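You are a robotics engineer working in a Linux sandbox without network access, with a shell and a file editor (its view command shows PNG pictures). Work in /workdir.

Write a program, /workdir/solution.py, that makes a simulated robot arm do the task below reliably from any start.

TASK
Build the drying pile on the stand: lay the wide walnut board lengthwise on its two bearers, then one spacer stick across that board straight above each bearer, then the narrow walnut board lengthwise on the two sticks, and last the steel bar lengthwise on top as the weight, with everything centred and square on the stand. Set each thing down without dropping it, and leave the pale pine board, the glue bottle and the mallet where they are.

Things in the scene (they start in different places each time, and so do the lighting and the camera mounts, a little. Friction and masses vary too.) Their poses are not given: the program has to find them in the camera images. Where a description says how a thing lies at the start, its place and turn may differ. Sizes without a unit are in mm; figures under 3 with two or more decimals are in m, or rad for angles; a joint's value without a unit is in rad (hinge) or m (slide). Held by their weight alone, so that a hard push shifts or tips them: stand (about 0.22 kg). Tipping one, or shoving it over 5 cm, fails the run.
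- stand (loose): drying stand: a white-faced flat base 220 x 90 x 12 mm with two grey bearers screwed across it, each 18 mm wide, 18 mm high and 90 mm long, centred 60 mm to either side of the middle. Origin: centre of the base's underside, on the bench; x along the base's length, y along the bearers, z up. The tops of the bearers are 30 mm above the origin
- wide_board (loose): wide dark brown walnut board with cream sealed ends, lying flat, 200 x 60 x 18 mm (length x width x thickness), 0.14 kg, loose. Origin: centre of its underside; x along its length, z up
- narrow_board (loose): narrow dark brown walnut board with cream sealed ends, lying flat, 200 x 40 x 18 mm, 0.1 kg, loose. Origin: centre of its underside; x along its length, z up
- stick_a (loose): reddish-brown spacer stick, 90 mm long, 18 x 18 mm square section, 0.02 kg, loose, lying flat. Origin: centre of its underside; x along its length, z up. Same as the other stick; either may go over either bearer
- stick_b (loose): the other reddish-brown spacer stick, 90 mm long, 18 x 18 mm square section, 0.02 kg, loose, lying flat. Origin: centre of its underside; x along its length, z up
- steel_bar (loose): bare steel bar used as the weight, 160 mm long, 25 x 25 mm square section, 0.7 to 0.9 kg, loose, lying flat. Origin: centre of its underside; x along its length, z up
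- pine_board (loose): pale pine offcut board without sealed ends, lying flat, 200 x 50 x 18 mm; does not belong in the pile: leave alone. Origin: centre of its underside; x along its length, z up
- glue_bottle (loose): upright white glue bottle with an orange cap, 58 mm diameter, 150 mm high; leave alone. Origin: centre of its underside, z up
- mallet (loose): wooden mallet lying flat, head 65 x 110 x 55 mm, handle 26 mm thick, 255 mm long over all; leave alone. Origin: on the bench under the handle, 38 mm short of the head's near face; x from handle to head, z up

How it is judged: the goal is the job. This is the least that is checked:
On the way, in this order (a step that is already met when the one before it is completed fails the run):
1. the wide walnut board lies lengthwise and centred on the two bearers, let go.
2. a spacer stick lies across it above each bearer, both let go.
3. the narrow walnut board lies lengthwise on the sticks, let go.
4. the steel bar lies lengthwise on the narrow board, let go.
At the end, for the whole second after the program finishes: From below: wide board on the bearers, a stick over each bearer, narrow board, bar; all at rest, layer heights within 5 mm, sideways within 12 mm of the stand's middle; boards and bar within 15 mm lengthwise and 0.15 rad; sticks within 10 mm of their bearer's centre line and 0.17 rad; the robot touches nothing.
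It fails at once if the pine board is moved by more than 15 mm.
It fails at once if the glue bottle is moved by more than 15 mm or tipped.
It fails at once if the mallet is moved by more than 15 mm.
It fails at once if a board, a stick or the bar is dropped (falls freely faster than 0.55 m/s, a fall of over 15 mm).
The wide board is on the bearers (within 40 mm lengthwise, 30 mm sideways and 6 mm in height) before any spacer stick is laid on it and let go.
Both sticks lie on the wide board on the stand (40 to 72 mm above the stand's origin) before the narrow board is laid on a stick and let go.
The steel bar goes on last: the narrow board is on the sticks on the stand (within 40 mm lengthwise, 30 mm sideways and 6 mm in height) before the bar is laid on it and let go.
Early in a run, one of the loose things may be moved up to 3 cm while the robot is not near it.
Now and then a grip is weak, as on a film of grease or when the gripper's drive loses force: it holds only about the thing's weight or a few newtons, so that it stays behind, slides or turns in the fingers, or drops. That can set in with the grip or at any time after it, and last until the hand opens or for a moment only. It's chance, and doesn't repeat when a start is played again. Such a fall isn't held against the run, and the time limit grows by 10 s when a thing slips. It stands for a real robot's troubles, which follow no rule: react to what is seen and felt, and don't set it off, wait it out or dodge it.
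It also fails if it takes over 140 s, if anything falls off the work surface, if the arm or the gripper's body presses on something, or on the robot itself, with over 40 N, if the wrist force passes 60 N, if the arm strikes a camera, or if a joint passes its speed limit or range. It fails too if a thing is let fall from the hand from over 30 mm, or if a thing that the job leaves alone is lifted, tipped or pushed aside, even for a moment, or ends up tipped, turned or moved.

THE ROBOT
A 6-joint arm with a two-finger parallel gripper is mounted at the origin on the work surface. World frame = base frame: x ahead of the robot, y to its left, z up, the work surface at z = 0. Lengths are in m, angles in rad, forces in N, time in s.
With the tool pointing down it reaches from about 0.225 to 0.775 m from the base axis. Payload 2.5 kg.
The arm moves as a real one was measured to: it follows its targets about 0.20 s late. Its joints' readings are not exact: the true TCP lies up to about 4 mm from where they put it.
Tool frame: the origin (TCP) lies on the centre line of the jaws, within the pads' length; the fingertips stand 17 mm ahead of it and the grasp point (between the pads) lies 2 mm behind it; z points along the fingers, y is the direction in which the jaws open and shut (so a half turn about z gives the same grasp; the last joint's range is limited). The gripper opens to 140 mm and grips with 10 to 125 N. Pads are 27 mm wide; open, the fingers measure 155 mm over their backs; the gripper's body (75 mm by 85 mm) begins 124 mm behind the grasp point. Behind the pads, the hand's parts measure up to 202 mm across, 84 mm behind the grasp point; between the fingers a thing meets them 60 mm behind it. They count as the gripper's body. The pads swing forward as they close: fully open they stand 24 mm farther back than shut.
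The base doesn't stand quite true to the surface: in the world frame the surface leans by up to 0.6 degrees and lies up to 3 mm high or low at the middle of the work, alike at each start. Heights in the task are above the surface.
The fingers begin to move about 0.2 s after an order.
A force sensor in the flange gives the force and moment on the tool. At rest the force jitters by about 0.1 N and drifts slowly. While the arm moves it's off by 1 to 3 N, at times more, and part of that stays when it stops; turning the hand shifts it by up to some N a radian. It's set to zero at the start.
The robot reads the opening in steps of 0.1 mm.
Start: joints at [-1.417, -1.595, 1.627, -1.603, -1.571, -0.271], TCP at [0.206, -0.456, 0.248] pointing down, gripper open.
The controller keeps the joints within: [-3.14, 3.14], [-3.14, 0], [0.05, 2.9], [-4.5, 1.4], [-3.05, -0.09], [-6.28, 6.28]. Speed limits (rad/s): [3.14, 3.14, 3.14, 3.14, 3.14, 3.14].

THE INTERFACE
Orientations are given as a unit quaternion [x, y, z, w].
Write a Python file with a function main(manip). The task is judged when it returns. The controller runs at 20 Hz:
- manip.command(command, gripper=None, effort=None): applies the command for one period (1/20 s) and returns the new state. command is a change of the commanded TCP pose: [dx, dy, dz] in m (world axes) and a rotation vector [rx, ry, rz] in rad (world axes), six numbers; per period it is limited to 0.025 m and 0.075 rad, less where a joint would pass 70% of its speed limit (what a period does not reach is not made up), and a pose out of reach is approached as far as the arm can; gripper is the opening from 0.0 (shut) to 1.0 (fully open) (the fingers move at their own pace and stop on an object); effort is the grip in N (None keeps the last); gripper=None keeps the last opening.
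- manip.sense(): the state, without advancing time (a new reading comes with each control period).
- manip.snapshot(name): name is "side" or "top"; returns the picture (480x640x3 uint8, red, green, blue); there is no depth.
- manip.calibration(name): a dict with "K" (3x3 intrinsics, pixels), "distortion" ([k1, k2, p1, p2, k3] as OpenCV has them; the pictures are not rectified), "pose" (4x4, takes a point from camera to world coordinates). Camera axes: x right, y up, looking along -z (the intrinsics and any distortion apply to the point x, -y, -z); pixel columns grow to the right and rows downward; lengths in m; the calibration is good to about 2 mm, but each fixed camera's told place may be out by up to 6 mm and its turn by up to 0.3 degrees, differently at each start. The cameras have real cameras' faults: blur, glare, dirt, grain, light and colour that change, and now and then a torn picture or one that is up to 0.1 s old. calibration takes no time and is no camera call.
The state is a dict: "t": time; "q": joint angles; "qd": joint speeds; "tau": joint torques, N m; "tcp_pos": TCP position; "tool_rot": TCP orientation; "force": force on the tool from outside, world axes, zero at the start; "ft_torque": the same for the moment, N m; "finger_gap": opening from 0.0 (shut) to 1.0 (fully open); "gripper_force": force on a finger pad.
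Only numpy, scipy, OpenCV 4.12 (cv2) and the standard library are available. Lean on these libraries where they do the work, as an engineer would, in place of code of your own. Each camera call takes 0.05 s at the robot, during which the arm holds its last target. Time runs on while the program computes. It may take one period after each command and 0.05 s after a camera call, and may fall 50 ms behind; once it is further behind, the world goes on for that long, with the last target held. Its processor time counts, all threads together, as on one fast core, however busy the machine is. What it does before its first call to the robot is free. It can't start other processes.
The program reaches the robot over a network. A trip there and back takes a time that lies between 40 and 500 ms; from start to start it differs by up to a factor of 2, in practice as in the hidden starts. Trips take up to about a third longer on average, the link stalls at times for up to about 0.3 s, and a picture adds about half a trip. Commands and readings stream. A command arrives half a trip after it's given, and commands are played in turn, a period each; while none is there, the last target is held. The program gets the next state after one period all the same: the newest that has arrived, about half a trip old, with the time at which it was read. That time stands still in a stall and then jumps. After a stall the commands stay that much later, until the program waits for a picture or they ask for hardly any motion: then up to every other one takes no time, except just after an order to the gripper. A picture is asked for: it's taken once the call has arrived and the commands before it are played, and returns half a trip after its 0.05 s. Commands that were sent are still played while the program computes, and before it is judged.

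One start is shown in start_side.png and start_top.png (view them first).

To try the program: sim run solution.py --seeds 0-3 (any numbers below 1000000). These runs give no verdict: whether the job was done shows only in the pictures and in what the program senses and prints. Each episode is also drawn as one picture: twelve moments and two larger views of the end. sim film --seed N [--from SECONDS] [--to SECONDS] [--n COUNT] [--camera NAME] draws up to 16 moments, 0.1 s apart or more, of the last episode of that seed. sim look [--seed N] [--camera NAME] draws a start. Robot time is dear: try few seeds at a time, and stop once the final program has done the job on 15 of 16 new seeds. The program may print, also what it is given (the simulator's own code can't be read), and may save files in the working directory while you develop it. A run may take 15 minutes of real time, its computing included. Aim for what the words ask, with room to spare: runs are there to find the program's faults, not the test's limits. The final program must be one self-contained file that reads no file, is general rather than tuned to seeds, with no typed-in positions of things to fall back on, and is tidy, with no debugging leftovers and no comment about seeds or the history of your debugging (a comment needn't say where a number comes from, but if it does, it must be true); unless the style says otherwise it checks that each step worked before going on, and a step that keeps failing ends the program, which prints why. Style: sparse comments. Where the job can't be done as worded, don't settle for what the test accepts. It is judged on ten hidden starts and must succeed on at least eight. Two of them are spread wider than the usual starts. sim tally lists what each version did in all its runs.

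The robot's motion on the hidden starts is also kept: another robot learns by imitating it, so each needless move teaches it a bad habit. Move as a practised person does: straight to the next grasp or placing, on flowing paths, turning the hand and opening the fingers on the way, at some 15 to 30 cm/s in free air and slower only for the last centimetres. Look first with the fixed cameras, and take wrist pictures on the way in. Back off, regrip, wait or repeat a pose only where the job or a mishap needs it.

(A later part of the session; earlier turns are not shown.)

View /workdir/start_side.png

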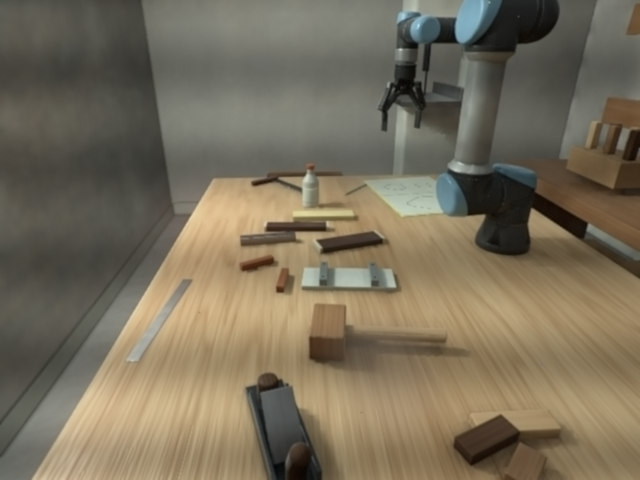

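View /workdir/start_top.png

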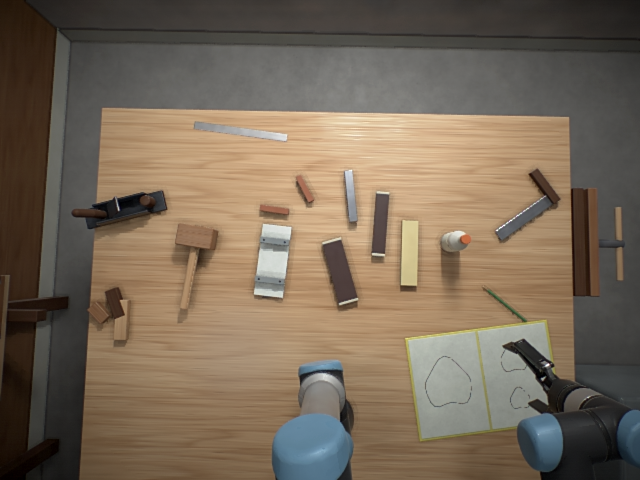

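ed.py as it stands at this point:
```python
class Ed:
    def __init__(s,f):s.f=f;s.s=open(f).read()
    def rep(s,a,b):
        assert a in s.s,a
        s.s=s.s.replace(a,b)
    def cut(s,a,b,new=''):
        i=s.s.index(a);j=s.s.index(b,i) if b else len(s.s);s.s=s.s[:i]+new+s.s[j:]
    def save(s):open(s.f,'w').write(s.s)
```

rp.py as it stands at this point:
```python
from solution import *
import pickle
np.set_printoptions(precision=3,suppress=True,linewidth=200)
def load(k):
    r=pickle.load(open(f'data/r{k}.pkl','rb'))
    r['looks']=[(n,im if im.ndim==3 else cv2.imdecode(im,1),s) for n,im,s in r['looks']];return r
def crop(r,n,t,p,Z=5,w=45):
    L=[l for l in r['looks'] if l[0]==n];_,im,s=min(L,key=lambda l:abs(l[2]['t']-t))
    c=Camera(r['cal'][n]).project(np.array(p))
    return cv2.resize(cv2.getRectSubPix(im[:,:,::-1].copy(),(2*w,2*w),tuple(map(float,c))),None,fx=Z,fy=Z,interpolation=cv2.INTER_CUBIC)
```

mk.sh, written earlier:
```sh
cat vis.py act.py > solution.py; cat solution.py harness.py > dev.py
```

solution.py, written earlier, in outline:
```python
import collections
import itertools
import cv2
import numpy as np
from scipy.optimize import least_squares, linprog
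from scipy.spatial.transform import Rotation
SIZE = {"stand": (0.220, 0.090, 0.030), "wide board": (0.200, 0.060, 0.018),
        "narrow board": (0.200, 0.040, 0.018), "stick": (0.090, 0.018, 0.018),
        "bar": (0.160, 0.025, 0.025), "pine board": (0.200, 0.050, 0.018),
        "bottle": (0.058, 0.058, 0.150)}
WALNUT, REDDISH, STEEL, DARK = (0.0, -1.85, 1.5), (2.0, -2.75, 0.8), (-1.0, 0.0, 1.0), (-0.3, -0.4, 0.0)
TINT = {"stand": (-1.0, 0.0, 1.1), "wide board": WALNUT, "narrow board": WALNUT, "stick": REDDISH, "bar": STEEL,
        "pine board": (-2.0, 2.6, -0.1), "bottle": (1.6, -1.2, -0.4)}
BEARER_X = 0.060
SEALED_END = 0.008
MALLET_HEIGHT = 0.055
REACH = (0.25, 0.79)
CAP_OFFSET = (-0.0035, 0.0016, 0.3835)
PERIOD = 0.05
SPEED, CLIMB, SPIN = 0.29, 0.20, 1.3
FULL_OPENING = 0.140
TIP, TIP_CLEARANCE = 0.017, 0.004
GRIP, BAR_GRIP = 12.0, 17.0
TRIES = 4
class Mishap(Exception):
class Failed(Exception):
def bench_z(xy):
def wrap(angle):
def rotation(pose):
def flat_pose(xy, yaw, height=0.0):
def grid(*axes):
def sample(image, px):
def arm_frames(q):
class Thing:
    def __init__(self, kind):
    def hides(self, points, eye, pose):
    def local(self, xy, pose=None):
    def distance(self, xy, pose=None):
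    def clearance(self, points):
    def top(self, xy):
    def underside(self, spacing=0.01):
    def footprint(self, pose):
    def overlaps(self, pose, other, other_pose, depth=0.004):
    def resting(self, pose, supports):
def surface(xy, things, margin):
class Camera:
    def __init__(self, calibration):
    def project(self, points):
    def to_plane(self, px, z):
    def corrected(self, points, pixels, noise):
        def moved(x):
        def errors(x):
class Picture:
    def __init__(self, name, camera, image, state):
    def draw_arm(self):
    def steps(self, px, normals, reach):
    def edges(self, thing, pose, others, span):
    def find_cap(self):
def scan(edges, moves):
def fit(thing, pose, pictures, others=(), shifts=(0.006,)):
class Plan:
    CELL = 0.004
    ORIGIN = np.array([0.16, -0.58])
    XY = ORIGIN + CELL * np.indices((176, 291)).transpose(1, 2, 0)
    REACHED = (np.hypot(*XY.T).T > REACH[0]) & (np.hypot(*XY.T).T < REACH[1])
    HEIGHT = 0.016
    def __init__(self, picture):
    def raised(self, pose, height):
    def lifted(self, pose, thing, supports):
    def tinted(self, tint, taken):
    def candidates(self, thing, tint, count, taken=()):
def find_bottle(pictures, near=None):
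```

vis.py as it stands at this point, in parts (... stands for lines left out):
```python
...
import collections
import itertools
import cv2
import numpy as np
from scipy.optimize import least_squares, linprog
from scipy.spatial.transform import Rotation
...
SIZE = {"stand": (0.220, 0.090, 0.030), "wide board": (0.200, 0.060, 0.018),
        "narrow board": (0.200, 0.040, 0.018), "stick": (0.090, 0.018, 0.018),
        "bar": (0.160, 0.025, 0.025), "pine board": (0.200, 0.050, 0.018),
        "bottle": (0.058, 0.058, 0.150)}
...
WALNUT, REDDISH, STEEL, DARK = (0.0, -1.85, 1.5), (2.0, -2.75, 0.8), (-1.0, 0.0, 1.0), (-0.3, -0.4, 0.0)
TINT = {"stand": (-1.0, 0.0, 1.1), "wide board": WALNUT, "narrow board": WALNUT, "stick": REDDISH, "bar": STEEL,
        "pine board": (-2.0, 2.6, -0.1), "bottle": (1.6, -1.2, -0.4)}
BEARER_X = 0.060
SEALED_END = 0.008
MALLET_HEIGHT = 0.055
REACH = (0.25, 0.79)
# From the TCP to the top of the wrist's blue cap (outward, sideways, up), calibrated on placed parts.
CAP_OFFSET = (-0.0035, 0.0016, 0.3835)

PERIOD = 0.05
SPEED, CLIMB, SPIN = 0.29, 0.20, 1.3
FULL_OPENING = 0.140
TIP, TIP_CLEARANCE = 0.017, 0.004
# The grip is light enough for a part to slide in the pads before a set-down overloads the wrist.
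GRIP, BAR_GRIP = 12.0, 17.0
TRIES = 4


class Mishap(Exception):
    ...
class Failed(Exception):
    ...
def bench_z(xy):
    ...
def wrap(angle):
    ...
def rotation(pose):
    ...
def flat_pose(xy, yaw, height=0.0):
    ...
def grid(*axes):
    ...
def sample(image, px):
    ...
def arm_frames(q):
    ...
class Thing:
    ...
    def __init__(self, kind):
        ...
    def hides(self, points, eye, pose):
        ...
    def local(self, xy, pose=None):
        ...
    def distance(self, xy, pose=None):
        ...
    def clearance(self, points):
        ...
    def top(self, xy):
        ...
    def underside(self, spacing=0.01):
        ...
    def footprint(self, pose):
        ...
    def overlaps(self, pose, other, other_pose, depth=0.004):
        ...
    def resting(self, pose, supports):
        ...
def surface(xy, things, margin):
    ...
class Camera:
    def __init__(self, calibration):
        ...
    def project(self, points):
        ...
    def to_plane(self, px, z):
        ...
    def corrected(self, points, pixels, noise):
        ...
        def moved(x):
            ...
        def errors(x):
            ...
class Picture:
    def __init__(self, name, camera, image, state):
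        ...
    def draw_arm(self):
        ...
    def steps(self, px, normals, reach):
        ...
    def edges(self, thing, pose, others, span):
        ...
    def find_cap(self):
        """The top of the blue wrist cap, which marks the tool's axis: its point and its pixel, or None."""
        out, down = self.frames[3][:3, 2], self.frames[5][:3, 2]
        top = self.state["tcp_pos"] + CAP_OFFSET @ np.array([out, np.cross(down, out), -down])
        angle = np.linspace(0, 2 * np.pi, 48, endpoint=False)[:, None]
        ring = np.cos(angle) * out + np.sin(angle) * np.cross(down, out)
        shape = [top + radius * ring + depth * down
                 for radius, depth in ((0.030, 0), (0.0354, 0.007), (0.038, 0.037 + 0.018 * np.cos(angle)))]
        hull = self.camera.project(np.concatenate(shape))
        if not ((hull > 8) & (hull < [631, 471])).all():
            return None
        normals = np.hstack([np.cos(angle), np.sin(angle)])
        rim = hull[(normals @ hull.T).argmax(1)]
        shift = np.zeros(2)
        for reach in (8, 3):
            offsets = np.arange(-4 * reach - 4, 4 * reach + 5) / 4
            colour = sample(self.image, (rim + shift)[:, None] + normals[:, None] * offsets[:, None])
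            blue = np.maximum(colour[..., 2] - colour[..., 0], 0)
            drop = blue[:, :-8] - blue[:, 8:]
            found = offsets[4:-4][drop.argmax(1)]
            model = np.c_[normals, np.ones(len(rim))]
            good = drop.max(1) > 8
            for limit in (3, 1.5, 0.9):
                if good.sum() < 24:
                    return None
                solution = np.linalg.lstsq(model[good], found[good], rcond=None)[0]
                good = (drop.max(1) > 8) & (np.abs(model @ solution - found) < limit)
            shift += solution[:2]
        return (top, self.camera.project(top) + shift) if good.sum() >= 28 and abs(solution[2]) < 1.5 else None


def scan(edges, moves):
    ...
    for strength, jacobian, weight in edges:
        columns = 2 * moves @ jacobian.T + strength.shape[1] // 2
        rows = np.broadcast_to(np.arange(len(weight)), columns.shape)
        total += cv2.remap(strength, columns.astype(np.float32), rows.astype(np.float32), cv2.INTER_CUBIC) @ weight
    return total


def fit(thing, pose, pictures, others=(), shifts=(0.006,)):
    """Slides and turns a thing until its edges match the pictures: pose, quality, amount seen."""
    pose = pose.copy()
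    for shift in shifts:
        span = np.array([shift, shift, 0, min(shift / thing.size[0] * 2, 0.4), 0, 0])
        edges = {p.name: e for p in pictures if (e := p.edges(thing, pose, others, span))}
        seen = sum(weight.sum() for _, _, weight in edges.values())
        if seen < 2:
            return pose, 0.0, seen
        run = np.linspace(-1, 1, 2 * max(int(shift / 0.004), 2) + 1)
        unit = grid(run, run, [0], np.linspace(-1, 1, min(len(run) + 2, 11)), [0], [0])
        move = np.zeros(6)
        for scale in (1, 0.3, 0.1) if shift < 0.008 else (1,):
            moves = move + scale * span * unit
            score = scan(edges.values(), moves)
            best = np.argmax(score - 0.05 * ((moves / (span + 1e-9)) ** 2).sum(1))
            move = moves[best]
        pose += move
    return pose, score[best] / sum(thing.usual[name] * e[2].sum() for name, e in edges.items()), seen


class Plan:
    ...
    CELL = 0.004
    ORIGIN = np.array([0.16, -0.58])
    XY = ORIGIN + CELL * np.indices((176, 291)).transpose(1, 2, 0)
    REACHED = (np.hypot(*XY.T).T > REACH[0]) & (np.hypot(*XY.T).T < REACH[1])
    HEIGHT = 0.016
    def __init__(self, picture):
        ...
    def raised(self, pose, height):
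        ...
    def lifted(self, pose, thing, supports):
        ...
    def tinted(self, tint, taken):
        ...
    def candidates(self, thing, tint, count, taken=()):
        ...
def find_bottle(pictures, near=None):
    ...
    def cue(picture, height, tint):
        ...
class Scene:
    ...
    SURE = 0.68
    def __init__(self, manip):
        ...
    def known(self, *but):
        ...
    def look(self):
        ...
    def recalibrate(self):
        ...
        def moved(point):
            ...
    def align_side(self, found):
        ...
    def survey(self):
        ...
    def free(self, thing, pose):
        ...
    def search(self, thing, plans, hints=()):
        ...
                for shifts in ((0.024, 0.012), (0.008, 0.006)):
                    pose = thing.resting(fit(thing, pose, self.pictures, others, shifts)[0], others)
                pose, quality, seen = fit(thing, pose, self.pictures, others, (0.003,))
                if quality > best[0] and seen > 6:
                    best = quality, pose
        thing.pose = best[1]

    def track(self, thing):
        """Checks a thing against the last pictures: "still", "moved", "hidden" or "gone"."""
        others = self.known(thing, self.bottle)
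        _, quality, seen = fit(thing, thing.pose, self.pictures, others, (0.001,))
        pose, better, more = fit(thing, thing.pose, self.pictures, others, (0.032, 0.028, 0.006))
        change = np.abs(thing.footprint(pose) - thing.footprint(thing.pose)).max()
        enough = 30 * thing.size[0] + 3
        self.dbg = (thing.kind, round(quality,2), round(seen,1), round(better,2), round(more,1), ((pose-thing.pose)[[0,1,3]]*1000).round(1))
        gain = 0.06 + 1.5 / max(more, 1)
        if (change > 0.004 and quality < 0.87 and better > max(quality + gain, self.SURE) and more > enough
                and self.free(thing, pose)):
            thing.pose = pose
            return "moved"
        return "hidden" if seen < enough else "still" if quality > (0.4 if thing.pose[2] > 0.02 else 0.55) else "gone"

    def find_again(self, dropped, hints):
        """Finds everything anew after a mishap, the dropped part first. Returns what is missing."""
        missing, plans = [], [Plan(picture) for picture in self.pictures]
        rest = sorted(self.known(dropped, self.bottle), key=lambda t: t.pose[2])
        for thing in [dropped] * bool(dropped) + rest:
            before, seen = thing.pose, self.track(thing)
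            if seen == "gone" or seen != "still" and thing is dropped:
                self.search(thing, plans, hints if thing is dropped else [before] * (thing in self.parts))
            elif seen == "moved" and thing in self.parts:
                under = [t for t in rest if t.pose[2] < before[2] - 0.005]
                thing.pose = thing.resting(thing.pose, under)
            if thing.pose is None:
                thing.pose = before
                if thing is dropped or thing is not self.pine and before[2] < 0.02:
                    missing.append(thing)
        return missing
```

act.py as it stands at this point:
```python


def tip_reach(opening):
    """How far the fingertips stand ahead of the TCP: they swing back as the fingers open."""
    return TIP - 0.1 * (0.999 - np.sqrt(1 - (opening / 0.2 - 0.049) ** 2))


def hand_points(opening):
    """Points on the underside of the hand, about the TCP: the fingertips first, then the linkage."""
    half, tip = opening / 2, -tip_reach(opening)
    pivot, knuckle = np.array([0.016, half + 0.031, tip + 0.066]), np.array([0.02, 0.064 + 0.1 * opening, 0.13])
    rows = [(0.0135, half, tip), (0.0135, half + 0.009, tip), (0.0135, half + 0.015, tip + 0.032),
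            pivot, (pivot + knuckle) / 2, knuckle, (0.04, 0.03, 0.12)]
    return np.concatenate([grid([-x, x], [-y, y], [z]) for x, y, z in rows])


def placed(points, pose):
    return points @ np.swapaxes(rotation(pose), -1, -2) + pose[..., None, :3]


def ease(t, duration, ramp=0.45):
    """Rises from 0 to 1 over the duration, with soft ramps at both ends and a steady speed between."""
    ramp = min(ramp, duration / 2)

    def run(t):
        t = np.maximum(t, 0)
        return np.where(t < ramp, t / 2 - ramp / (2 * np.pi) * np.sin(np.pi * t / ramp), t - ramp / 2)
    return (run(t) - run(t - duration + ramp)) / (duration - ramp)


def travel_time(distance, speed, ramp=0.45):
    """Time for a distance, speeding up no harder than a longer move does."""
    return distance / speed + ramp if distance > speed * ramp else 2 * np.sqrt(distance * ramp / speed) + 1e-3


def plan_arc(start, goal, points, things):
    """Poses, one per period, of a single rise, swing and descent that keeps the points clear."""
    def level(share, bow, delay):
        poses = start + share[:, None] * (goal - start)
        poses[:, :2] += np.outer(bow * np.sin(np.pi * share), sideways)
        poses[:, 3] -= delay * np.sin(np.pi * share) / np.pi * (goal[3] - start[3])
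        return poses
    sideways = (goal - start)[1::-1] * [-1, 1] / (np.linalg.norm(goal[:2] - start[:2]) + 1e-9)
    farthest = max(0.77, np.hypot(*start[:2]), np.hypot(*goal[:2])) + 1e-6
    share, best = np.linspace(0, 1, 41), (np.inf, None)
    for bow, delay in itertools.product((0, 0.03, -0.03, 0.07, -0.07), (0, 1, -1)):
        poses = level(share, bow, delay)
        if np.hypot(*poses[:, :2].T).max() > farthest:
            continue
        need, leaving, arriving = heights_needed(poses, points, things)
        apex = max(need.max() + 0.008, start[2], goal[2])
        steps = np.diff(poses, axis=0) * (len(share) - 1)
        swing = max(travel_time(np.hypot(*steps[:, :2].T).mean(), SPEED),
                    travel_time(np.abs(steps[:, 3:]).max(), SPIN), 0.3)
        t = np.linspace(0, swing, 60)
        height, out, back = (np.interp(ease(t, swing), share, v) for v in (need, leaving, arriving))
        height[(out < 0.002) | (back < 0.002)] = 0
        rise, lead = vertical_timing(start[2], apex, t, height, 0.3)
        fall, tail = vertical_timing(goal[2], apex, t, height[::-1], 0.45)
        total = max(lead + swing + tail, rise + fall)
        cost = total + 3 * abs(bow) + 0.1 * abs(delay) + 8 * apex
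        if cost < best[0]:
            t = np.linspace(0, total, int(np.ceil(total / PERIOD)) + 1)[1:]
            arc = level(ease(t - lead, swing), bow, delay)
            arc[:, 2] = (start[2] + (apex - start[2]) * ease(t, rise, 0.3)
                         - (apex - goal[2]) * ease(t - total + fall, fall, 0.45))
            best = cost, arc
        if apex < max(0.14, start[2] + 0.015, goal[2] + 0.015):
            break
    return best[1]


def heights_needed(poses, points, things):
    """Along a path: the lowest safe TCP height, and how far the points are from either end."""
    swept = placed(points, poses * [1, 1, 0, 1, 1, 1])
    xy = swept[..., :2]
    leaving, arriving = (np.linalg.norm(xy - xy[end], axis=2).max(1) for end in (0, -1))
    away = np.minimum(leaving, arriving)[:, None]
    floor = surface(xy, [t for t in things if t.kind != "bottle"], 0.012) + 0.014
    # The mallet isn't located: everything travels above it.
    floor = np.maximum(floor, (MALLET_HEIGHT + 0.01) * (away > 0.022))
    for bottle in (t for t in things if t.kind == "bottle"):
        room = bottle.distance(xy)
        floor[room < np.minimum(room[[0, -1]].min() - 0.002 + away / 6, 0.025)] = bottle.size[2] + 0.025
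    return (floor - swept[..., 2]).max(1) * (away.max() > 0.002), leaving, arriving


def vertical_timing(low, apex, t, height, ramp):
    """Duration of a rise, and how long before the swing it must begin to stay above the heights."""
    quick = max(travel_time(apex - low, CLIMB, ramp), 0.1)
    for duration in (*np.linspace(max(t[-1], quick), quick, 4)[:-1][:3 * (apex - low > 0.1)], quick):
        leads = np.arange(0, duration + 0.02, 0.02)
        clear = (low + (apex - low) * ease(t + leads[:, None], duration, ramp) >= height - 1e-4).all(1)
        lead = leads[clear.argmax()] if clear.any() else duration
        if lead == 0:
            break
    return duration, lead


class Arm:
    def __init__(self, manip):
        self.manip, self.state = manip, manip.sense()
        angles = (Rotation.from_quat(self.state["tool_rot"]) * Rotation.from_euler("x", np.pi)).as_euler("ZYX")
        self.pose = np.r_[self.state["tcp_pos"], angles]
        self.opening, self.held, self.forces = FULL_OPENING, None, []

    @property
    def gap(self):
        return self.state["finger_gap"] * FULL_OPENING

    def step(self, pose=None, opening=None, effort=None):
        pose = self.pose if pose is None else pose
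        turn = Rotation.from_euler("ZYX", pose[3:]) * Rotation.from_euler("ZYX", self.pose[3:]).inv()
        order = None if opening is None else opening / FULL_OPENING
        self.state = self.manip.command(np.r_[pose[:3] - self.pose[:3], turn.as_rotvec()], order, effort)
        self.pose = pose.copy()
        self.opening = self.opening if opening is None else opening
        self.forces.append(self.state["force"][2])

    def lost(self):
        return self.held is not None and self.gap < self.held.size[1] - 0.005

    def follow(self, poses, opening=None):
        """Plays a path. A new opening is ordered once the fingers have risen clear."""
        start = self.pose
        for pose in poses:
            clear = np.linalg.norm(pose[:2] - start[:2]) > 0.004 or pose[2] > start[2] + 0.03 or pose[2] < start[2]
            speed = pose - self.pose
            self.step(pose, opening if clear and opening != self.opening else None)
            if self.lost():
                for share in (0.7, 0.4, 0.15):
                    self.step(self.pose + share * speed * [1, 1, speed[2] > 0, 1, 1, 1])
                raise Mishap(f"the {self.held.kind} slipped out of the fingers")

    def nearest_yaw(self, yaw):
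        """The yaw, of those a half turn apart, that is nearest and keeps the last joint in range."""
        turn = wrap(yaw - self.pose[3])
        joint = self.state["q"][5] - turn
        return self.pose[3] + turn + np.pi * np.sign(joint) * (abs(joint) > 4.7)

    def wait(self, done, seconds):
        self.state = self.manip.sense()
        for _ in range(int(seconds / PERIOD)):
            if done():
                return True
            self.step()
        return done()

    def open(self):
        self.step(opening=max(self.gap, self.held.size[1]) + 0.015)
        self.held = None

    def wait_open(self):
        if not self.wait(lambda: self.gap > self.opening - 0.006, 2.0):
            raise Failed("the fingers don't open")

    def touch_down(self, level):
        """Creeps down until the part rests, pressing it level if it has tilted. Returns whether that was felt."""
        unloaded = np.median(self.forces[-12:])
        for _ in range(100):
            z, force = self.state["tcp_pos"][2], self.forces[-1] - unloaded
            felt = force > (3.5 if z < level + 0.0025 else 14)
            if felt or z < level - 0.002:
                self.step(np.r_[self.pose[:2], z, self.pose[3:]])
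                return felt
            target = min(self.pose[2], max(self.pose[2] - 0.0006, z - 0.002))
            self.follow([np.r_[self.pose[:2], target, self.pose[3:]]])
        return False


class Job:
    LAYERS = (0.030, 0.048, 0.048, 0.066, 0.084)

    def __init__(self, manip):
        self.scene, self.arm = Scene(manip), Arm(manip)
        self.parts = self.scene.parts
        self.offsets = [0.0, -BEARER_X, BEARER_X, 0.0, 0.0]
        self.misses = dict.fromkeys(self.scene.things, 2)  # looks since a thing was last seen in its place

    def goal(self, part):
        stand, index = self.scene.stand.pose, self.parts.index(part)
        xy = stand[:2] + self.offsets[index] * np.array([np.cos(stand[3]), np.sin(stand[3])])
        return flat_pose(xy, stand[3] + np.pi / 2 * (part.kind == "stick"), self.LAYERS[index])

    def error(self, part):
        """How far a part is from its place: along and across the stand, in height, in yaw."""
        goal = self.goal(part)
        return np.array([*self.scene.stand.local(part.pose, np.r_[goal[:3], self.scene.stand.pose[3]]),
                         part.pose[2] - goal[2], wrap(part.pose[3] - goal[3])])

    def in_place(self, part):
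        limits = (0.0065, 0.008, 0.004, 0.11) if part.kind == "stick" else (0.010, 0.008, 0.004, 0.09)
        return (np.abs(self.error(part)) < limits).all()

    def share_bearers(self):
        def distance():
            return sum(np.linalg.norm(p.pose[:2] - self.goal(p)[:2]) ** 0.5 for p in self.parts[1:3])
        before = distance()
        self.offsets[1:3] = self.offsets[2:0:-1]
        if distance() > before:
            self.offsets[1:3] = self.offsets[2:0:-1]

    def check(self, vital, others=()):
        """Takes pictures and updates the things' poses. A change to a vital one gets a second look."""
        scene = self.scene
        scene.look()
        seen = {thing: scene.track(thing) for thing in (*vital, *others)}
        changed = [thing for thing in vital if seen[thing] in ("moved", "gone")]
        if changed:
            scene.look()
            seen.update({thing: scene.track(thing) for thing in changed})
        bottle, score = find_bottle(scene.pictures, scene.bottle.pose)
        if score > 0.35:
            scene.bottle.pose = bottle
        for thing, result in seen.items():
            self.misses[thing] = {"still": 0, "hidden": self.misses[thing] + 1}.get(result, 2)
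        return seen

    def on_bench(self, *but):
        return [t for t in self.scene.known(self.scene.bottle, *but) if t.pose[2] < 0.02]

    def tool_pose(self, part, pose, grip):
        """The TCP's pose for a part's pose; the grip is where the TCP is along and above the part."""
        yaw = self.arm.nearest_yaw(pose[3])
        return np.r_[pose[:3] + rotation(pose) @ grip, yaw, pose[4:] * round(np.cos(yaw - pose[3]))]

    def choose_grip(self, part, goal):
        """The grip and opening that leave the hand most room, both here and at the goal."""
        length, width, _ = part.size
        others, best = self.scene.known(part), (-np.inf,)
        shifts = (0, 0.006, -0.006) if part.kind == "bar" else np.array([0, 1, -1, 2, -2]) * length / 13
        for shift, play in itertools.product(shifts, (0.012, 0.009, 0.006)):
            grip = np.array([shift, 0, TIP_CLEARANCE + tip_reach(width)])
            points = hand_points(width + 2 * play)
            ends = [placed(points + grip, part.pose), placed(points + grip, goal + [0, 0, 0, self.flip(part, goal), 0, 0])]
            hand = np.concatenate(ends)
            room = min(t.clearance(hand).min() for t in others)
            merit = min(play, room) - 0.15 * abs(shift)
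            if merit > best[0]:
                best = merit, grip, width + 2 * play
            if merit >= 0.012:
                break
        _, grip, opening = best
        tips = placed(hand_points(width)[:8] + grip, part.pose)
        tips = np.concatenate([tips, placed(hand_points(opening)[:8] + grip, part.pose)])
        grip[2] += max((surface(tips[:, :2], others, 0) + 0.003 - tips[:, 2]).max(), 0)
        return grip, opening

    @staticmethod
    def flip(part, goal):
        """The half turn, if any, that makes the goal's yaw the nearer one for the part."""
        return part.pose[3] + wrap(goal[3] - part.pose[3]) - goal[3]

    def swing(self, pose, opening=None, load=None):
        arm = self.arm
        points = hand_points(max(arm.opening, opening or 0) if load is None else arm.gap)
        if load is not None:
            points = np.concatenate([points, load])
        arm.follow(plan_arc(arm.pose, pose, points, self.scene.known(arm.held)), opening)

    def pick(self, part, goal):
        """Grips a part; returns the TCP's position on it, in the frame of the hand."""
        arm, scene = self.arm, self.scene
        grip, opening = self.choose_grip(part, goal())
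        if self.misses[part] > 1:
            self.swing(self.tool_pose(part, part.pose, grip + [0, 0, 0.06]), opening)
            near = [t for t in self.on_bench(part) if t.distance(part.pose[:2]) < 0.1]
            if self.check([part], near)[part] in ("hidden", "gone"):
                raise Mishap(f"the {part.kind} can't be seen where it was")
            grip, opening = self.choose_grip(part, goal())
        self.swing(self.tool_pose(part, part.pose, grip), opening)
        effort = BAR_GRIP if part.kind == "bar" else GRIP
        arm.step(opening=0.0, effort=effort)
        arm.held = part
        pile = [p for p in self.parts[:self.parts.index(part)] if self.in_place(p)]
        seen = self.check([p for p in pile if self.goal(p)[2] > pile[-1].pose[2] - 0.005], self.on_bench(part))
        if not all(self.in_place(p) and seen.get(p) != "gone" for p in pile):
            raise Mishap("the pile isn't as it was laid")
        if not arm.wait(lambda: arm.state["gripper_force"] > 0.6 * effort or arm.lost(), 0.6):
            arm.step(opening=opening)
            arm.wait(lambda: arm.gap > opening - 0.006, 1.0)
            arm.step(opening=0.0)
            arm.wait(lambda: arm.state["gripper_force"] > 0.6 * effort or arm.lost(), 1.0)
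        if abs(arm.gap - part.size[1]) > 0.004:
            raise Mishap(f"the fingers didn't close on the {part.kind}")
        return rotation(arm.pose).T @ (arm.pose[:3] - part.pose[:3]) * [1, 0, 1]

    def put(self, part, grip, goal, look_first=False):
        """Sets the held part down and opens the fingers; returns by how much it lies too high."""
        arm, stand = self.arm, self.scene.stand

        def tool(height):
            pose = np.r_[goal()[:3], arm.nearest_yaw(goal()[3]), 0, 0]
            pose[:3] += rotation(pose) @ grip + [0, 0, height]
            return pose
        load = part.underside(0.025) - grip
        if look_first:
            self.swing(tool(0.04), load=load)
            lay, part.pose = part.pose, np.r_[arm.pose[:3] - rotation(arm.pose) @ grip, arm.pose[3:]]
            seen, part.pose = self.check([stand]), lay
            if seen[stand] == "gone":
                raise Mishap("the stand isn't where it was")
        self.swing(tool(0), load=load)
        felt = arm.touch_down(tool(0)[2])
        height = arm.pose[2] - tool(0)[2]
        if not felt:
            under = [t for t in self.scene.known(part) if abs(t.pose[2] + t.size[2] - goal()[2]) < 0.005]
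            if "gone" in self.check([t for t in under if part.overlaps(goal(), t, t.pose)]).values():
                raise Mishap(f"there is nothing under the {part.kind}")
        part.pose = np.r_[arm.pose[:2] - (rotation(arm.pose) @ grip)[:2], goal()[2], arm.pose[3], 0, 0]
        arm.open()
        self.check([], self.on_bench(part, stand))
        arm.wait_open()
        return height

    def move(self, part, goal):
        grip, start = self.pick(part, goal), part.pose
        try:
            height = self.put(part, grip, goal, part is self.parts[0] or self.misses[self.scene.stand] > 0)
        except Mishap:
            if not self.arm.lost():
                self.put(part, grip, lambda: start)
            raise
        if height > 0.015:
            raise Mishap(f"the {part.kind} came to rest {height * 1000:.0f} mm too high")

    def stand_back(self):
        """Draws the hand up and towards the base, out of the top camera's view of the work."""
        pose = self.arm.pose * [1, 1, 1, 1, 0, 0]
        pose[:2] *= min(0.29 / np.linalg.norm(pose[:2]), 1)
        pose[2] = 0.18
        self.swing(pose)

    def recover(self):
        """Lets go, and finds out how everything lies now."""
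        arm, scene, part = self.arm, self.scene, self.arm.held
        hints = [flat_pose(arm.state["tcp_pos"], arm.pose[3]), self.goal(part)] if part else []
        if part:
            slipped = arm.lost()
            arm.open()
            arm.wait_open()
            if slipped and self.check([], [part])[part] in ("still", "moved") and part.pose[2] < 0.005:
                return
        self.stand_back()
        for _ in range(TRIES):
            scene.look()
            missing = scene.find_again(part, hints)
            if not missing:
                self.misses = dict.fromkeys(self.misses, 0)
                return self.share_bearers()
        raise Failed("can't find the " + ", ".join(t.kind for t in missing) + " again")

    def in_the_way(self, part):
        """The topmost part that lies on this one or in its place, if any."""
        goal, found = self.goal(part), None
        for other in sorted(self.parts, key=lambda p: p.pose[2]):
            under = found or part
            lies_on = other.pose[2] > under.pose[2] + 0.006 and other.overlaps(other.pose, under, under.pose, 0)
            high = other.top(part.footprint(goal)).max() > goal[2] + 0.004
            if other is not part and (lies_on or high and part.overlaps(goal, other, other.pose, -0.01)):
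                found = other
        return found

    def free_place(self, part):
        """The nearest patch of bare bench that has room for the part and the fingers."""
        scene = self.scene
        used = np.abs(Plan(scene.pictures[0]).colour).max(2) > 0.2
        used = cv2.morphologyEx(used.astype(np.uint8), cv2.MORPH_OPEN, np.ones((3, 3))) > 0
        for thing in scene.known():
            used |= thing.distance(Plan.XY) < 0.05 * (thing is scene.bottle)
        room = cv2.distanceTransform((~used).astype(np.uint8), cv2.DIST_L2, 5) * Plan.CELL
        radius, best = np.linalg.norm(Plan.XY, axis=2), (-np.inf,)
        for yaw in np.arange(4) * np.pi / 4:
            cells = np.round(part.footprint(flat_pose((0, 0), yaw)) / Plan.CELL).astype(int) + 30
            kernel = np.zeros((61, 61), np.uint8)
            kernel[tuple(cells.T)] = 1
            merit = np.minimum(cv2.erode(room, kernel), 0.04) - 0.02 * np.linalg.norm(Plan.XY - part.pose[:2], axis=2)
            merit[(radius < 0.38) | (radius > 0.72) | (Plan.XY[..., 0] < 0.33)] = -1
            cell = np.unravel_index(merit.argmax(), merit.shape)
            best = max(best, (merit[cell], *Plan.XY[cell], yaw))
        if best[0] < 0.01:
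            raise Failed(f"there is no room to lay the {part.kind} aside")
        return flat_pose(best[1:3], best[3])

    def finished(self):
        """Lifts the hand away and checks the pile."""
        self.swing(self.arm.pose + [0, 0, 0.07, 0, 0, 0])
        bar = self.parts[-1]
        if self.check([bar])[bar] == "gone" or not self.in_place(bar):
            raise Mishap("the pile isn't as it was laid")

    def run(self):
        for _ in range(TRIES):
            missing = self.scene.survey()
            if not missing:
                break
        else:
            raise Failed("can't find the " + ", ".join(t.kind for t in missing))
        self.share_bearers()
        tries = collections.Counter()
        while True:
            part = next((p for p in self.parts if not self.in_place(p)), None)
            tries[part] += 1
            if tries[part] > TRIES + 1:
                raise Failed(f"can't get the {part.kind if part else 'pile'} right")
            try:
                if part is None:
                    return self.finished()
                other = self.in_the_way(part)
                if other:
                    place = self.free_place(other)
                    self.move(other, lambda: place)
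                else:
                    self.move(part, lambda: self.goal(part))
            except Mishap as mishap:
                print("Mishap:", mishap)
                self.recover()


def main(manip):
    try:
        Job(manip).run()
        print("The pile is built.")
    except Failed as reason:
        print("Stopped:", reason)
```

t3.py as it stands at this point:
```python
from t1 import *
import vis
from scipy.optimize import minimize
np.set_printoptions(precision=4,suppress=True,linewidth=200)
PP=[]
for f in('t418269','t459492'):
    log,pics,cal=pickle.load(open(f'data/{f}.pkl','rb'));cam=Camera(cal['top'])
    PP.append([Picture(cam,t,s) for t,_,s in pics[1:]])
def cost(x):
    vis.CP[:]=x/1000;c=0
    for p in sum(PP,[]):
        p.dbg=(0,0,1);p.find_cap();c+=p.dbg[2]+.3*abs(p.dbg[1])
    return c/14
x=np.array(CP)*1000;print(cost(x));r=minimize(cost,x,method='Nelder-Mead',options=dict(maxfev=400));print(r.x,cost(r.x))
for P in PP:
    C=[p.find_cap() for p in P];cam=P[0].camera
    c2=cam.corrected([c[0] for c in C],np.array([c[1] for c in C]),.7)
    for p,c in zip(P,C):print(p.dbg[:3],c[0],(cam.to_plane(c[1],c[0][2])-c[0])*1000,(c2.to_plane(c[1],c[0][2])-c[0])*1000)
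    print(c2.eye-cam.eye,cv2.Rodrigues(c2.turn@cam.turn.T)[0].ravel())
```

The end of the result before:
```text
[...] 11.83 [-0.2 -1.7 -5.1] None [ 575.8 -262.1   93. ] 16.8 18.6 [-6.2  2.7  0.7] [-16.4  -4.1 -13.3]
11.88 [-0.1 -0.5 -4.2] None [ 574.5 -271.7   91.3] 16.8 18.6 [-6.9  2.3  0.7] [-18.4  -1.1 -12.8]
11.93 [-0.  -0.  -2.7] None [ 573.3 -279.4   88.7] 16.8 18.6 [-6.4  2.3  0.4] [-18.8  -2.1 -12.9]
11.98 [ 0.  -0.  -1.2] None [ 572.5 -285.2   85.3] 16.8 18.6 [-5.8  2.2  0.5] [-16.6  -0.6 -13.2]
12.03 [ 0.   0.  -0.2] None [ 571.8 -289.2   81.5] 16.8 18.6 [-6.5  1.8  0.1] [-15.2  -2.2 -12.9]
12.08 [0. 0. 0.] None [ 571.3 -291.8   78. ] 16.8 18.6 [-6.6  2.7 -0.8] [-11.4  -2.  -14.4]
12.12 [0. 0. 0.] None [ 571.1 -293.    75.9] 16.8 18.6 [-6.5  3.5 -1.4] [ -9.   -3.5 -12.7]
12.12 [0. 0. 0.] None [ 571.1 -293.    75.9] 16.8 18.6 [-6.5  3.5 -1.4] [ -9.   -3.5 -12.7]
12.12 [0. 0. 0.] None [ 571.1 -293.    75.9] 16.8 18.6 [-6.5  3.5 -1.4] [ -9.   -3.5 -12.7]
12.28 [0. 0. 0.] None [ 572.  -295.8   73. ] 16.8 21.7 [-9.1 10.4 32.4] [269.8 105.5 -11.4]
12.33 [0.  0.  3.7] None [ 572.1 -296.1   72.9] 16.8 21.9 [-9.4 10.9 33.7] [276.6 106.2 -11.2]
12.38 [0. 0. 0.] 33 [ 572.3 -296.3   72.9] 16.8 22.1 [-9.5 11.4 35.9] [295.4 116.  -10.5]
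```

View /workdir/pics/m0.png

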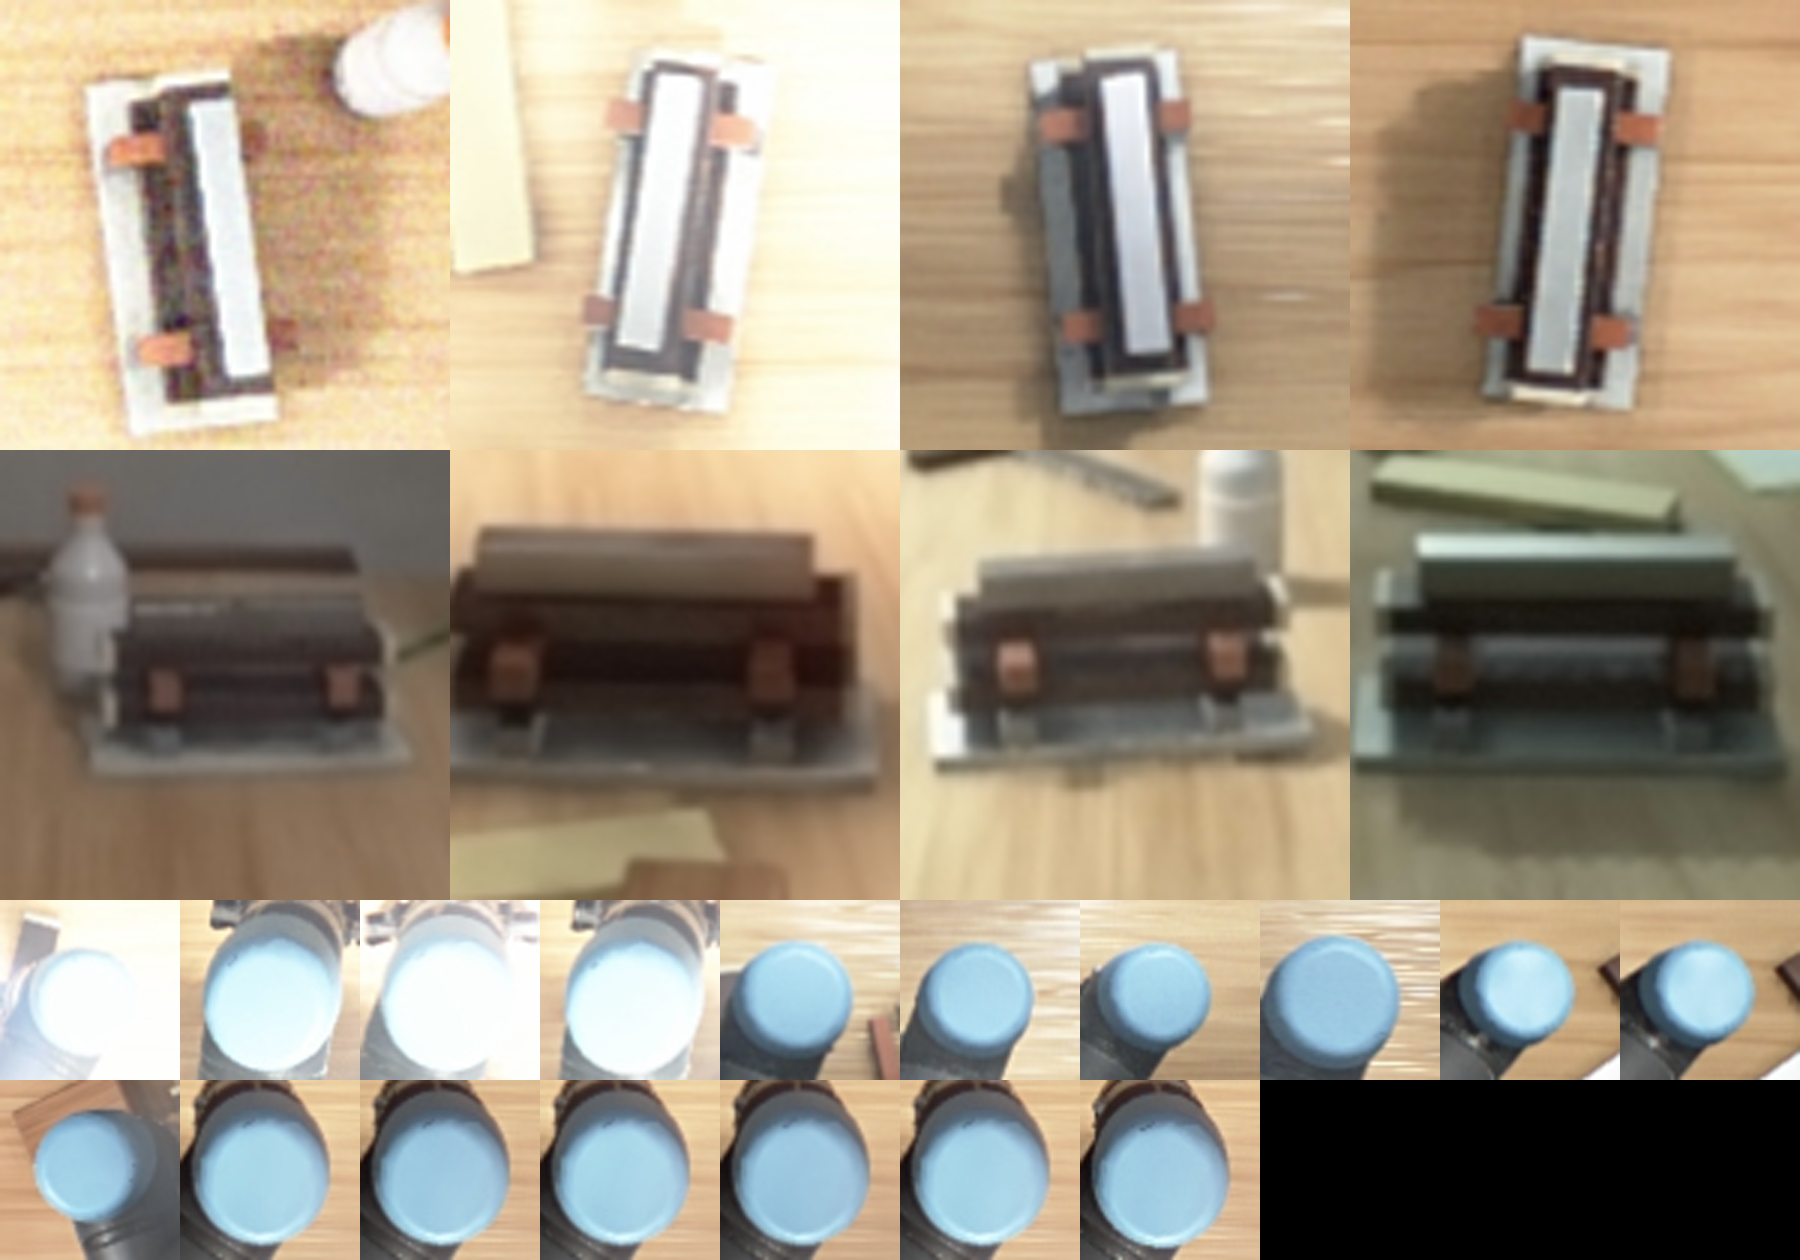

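```bash
cd /workdir; python3 - <<'E'
from ed import Ed
v=Ed('vis.py')
v.cut("        shape = [top + radius","def scan",'''        rings = ((CP[0], 0), (CP[1], 0.007), (CP[2], 0.018), (0.038, 0.037 + 0.018 * np.cos(angle)))
        hull = self.camera.project(np.concatenate([top + radius * ring + depth * down for radius, depth in rings]))
        if not ((hull > 8) & (hull < [631, 471])).all():
            return None
        normals = np.hstack([np.cos(angle), np.sin(angle)])
        extent = normals @ hull.T
        crisp = extent.max(1) - extent[:, :2 * len(ring)].max(1) < 1.6  # the cap's skirt is often in shade
        normals, rim, shift = normals[crisp], hull[extent[crisp, :3 * len(ring)].argmax(1)], np.zeros(2)
        for reach in (8, 3):
            offsets = np.arange(-4 * reach - 4, 4 * reach + 5) / 4
            colour = sample(self.image, (rim + shift)[:, None] + normals[:, None] * offsets[:, None])
            blue = np.maximum(colour[..., 2] - colour[..., 0], 0)
            drop = blue[:, :-8] - blue[:, 8:]
            found, strong = offsets[4:-4][drop.argmax(1)], drop.max(1) > 8
            good = strong
            for limit in (3, 1.6, 1.0):
                if good.sum() < 16:
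                    return None
                move = np.linalg.lstsq(normals[good], found[good], rcond=None)[0]
                good = strong & (np.abs(normals @ move - found) < limit)
            shift += move
        self.dbg = np.minimum(np.abs(normals @ move - found), 1.5).mean()
        return (top, self.camera.project(top) + shift) if good.mean() > 0.6 else None

CP=[0.030,0.0354,0.037]

''')
v.rep("others=(), shifts=(0.006,)):","others=(), shifts=(0.006,), lengthwise=False):")
v.rep('''        move = np.zeros(6)
''','''        if lengthwise:
            unit = np.outer(run, [np.cos(pose[3]), np.sin(pose[3]), 0, 0, 0, 0])
        move = np.zeros(6)
''')
v.cut("    def track(","    def find_again",'''    def track(self, thing, lengthwise=False):
        """Checks a thing against the last pictures: "still", "moved", "hidden" or "gone"."""
        others, piled = self.known(thing, self.bottle), thing.pose[2] > 0.02
        _, quality, seen = fit(thing, thing.pose, self.pictures, others, (0.001,))
        pose, better, more = fit(thing, thing.pose, self.pictures, others, (0.032, 0.028, 0.006), lengthwise)
        shifted = np.abs(thing.footprint(pose) - thing.footprint(thing.pose)).max() > 0.004
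        enough = 30 * thing.size[0] + 3
        gain = 0.06 + 1.5 / max(more, 1) + 0.2 * (piled and not lengthwise)
        self.dbg = (thing.kind, round(quality,2), round(seen,1), round(better,2), round(more,1), ((pose-thing.pose)[[0,1,3]]*1000).round(1))
        clearly = quality < 0.87 and better > max(quality + gain, self.SURE) and more > enough
        if shifted and clearly and self.free(thing, pose):
            thing.pose = pose
            return "moved"
        if seen < enough:
            return "hidden"
        return "still" if quality > (0.55 if shifted and not piled else 0.35) else "gone"

''')
v.save()
a=Ed('act.py')
a.cut("    def check(","    def on_bench",'''    def check(self, vital, others=()):
        """Takes pictures and updates the things' poses. A change to a vital one gets a second look."""
        def track(things):
            # The pads square and centre a part, so one just laid can only be out lengthwise.
            return {thing: scene.track(thing, lengthwise=thing.pose[2] > 0.04) for thing in things}
        scene = self.scene
        scene.look()
        seen = track((*vital, *others))
        changed = [thing for thing in vital if seen[thing] in ("moved", "gone")]
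        if changed:
            scene.look()
            seen.update(track(changed))
        bottle, score = find_bottle(scene.pictures, scene.bottle.pose)
        if score > 0.35:
            scene.bottle.pose, self.bottle_room = bottle, BOTTLE_ROOM
        self.confirmed -= {thing for thing in seen if seen[thing] != "hidden"}
        self.confirmed |= {thing for thing in seen if seen[thing] == "still"}
        return seen

''')
a.cut("        self.misses = dict.fromkeys(self.scene","\n    def goal",'''        self.confirmed = set()
        self.bottle_room = BOTTLE_ROOM + NUDGE
''')
a.rep('''        if self.misses[part] > 1:
            self.swing(self.tool_pose(part, part.pose, grip + [0, 0, 0.06]), opening)
''','''        if part not in self.confirmed:
            above = self.tool_pose(part, part.pose, grip + [0, 0, 0.06])
            if scene.bottle.distance(placed(hand_points(opening), above)[:, :2]).min() < self.bottle_room - 0.02:
                above[2] = scene.bottle.size[2] + 0.04
            self.swing(above, opening)
''')
a.rep("part is self.parts[0] or self.misses[self.scene.stand] > 0","part is self.parts[0] or self.scene.stand not in self.confirmed")
a.rep("self.misses = dict.fromkeys(self.misses, 0)","self.confirmed = set(scene.things)")
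a.rep('''        arm.open()
        self.check([], self.on_bench(part, stand))''','''        arm.open()
        if part is self.parts[0]:
            self.confirmed &= {stand}
        self.check([], self.on_bench(part, stand))''')
a.rep("points, things):\n    \"\"\"Poses","points, things, bottle_room):\n    \"\"\"Poses").__class__
a.rep("heights_needed(poses, points, things)","heights_needed(poses, points, things, bottle_room)")
a.rep("+ away / 6, 0.025)]","+ away / 6, bottle_room)]")
a.rep("self.scene.known(arm.held)), opening)","self.scene.known(arm.held), self.bottle_room), opening)")
a.rep('''        swing = max(travel_time(np.hypot(*steps[:, :2].T).mean(), SPEED),
''','''        wrist = np.diff(np.arctan2(poses[:, 1], poses[:, 0]) - poses[:, 3]) * (len(share) - 1)
        swing = max(travel_time(np.hypot(*steps[:, :2].T).mean(), SPEED), travel_time(np.abs(wrist).max(), WRIST_SPIN),
''')
a.rep("self.opening, self.held, self.forces = FULL_OPENING, None, []","self.opening, self.held, self.forces, self.gaps = FULL_OPENING, None, [], []")
a.rep('''        self.forces.append(self.state["force"][2])
''','''        self.forces.append(self.state["force"][2])
        self.gaps.append(self.gap)
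''')
a.cut("    def follow(","    def nearest_yaw",'''    def slid(self):
        """The gap changes a little when the grip falters or the part slides towards the fingertips."""
        return self.held is not None and len(self.gaps) > 4 and np.ptp(self.gaps[3:]) > 0.00035

    def follow(self, poses, opening=None):
        """Plays a path. A new opening is ordered once the fingers have risen clear."""
        start, early = self.pose, poses[-1][2] + 0.011
        for pose in poses:
            if self.slid():
                pose[2] = max(pose[2], min(self.pose[2], early))
            clear = np.linalg.norm(pose[:2] - start[:2]) > 0.004 or not start[2] <= pose[2] < start[2] + 0.03
            self.advance(pose, opening if clear and opening != self.opening else None)

    def advance(self, pose, opening=None):
        speed = pose - self.pose
        self.step(pose, opening)
        if self.lost():
            for share in (0.7, 0.4, 0.15):
                self.step(self.pose + share * speed * [1, 1, speed[2] > 0, 1, 1, 1])
            raise Mishap(f"the {self.held.kind} slipped out of the fingers")

''')
a.rep("self.follow([np.r_[self.pose[:2], target, self.pose[3:]]])","self.advance(np.r_[self.pose[:2], target, self.pose[3:]])")
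a.rep('''        return rotation(arm.pose).T @''','''        arm.gaps.clear()
        return rotation(arm.pose).T @''')
a.save()
v=Ed('vis.py')
v.rep("SPEED, CLIMB, SPIN = 0.29, 0.20, 1.3\n","SPEED, CLIMB, SPIN, WRIST_SPIN = 0.29, 0.20, 1.3, 1.8\nBOTTLE_ROOM, NUDGE = 0.025, 0.030\n")
v.save()
E
sh mk.sh; cat > t7.py <<'E'
from rp import *
import solution,glob
from scipy.optimize import minimize
PP=[]
for k in 'A 438974 421491 422551 431434 431862 428464 452643 428915 442149 441071'.split():
    r=load(k);cam=Camera(r['cal']['top']);PP+=[Picture(n,cam,im,s) for n,im,s in r['looks'][2:32] if n=='top']
    g=[(s['t'],s['finger_gap']*140) for c,_,_,s in r['log'] if s['gripper_force']>8 and s['tcp_pos'][2]>.022]
    print(k,sorted(collections.Counter(round(x[1],1) for x in g if 22<x[1]<26).items()))
def cost(x):
    solution.CP[:]=x/1000;c=0
    for p in PP[::2]:
        p.dbg=1.;p.find_cap();c+=p.dbg
    return c/len(PP)*2
x=np.array(CP)*1000;print(cost(x));r=minimize(cost,x,method='Nelder-Mead',options=dict(maxfev=80));print(r.x,cost(r.x),sum(p.find_cap() is None for p in PP),len(PP))
E
python3 t7.py
```

```text
A [(23.8, 113)]
438974 [(23.8, 31)]
421491 [(23.8, 43)]
422551 []
431434 [(23.8, 36)]
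431862 [(24.1, 35)]
428464 [(24.0, 27), (24.1, 63)]
452643 [(24.1, 33)]
428915 [(24.1, 40)]
442149 [(24.1, 37)]
441071 [(24.1, 83)]
0.30290585640769324
Traceback (most recent call last):
  File "/workdir/t7.py", line 14, in <module>
    x=np.array(CP)*1000;print(cost(x));r=minimize(cost,x,method='Nelder-Mead',options=dict(maxfev=80));print(r.x,cost(r.x),sum(p.find_cap() is None for p in PP),len(PP))
                                         ~~~~~~~~^^^^^^^^^^^^^^^^^^^^^^^^^^^^^^^^^^^^^^^^^^^^^^^^^^^^^
  File "/workdir/t7.py", line 12, in cost
    p.dbg=1.;p.find_cap();c+=p.dbg
             ~~~~~~~~~~^^
  File "/workdir/solution.py", line 310, in find_cap
    colour = sample(self.image, (rim + shift)[:, None] + normals[:, None] * offsets[:, None])
  File "/workdir/solution.py", line 70, in sample
    out = cv2.remap(image, px.reshape(len(px), -1, 2), None, cv2.INTER_LINEAR, borderMode=cv2.BORDER_REPLICATE)
                           ~~~~~~~~~~^^^^^^^^^^^^^^^^
ValueError: cannot reshape array of size 0 into shape (0,newaxis,2)
```

```bash
cd /workdir; sed -i "s/options=dict(maxfev=80)/bounds=[(28,34),(35,37),(35,38)],options=dict(maxfev=60)/; /print(k,sorted/d" t7.py; python3 t7.py
```

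```text
0.30290585640769324
[34.    35.022 36.672] 0.25401847263450433 3 162
```

```bash
cd /workdir; python3 - <<'E'
from ed import Ed
v=Ed('vis.py')
v.rep("((CP[0], 0), (CP[1], 0.007), (CP[2], 0.018)","((0.034, 0), (0.035, 0.007), (0.0367, 0.018)")
v.cut("\nCP=[","def scan","\n\n");v.cut("        self.dbg = np.min","        return (top,");v.save()
E
sh mk.sh; python3 cal.py A 438974 421491 422551 431434 431862 428464 452643 428915 442149 | tail -11
```

```text
[-0.45  -0.465 -4.107 -0.388]
[0.3 0.6] [-0.1  0.8 -0.7  1.4 -0.4] [ 1.1 -0.9  0.3 -1.3 -0.3 -0.5]
[0.5 0.5] [-0.1 -0.4] [-1.  -0.3 -0.3 -0.6  0.6  0.3]
[0.4 0.4] [ 0.1 -0.3  0.3  0.8 -1.2] [ 0.9 -1.2  0.7 -1.3  0.3 -1.1]
[0.3 0.5] [-0.6 -2.9  0.8  1. ] [ 0.7 -0.3  1.5 -0.1  0.2  1.1]
[0.3 0.3] [ 0.1 -0.3] [-0.2 -0.4 -0.1 -0.2 -0.2  0.4]
[0.5 0.5] [1.  0.7 1.7 1.8] [-1.  -0.6  0.3 -0.4  1.4 -0.1]
[0.5 0.4] [ 0.3 -0.2] [ 0.9 -0.3 -0.3  0.1 -0.5 -1. ]
[0.4 0.4] [ 0.6 -0.   0.4] [ 0.1 -1.3 -0.4 -0.4 -0.1 -1.1]
[0.3 0.2] [0.2 2. ] [-1.1 -0.6 -0.2 -0.2 -1.  -0.7]
[0.6 0.3] [0.2 0.  1.5] [-0.4 -0.4  1.  -0.7  0.2 -0.1]
```

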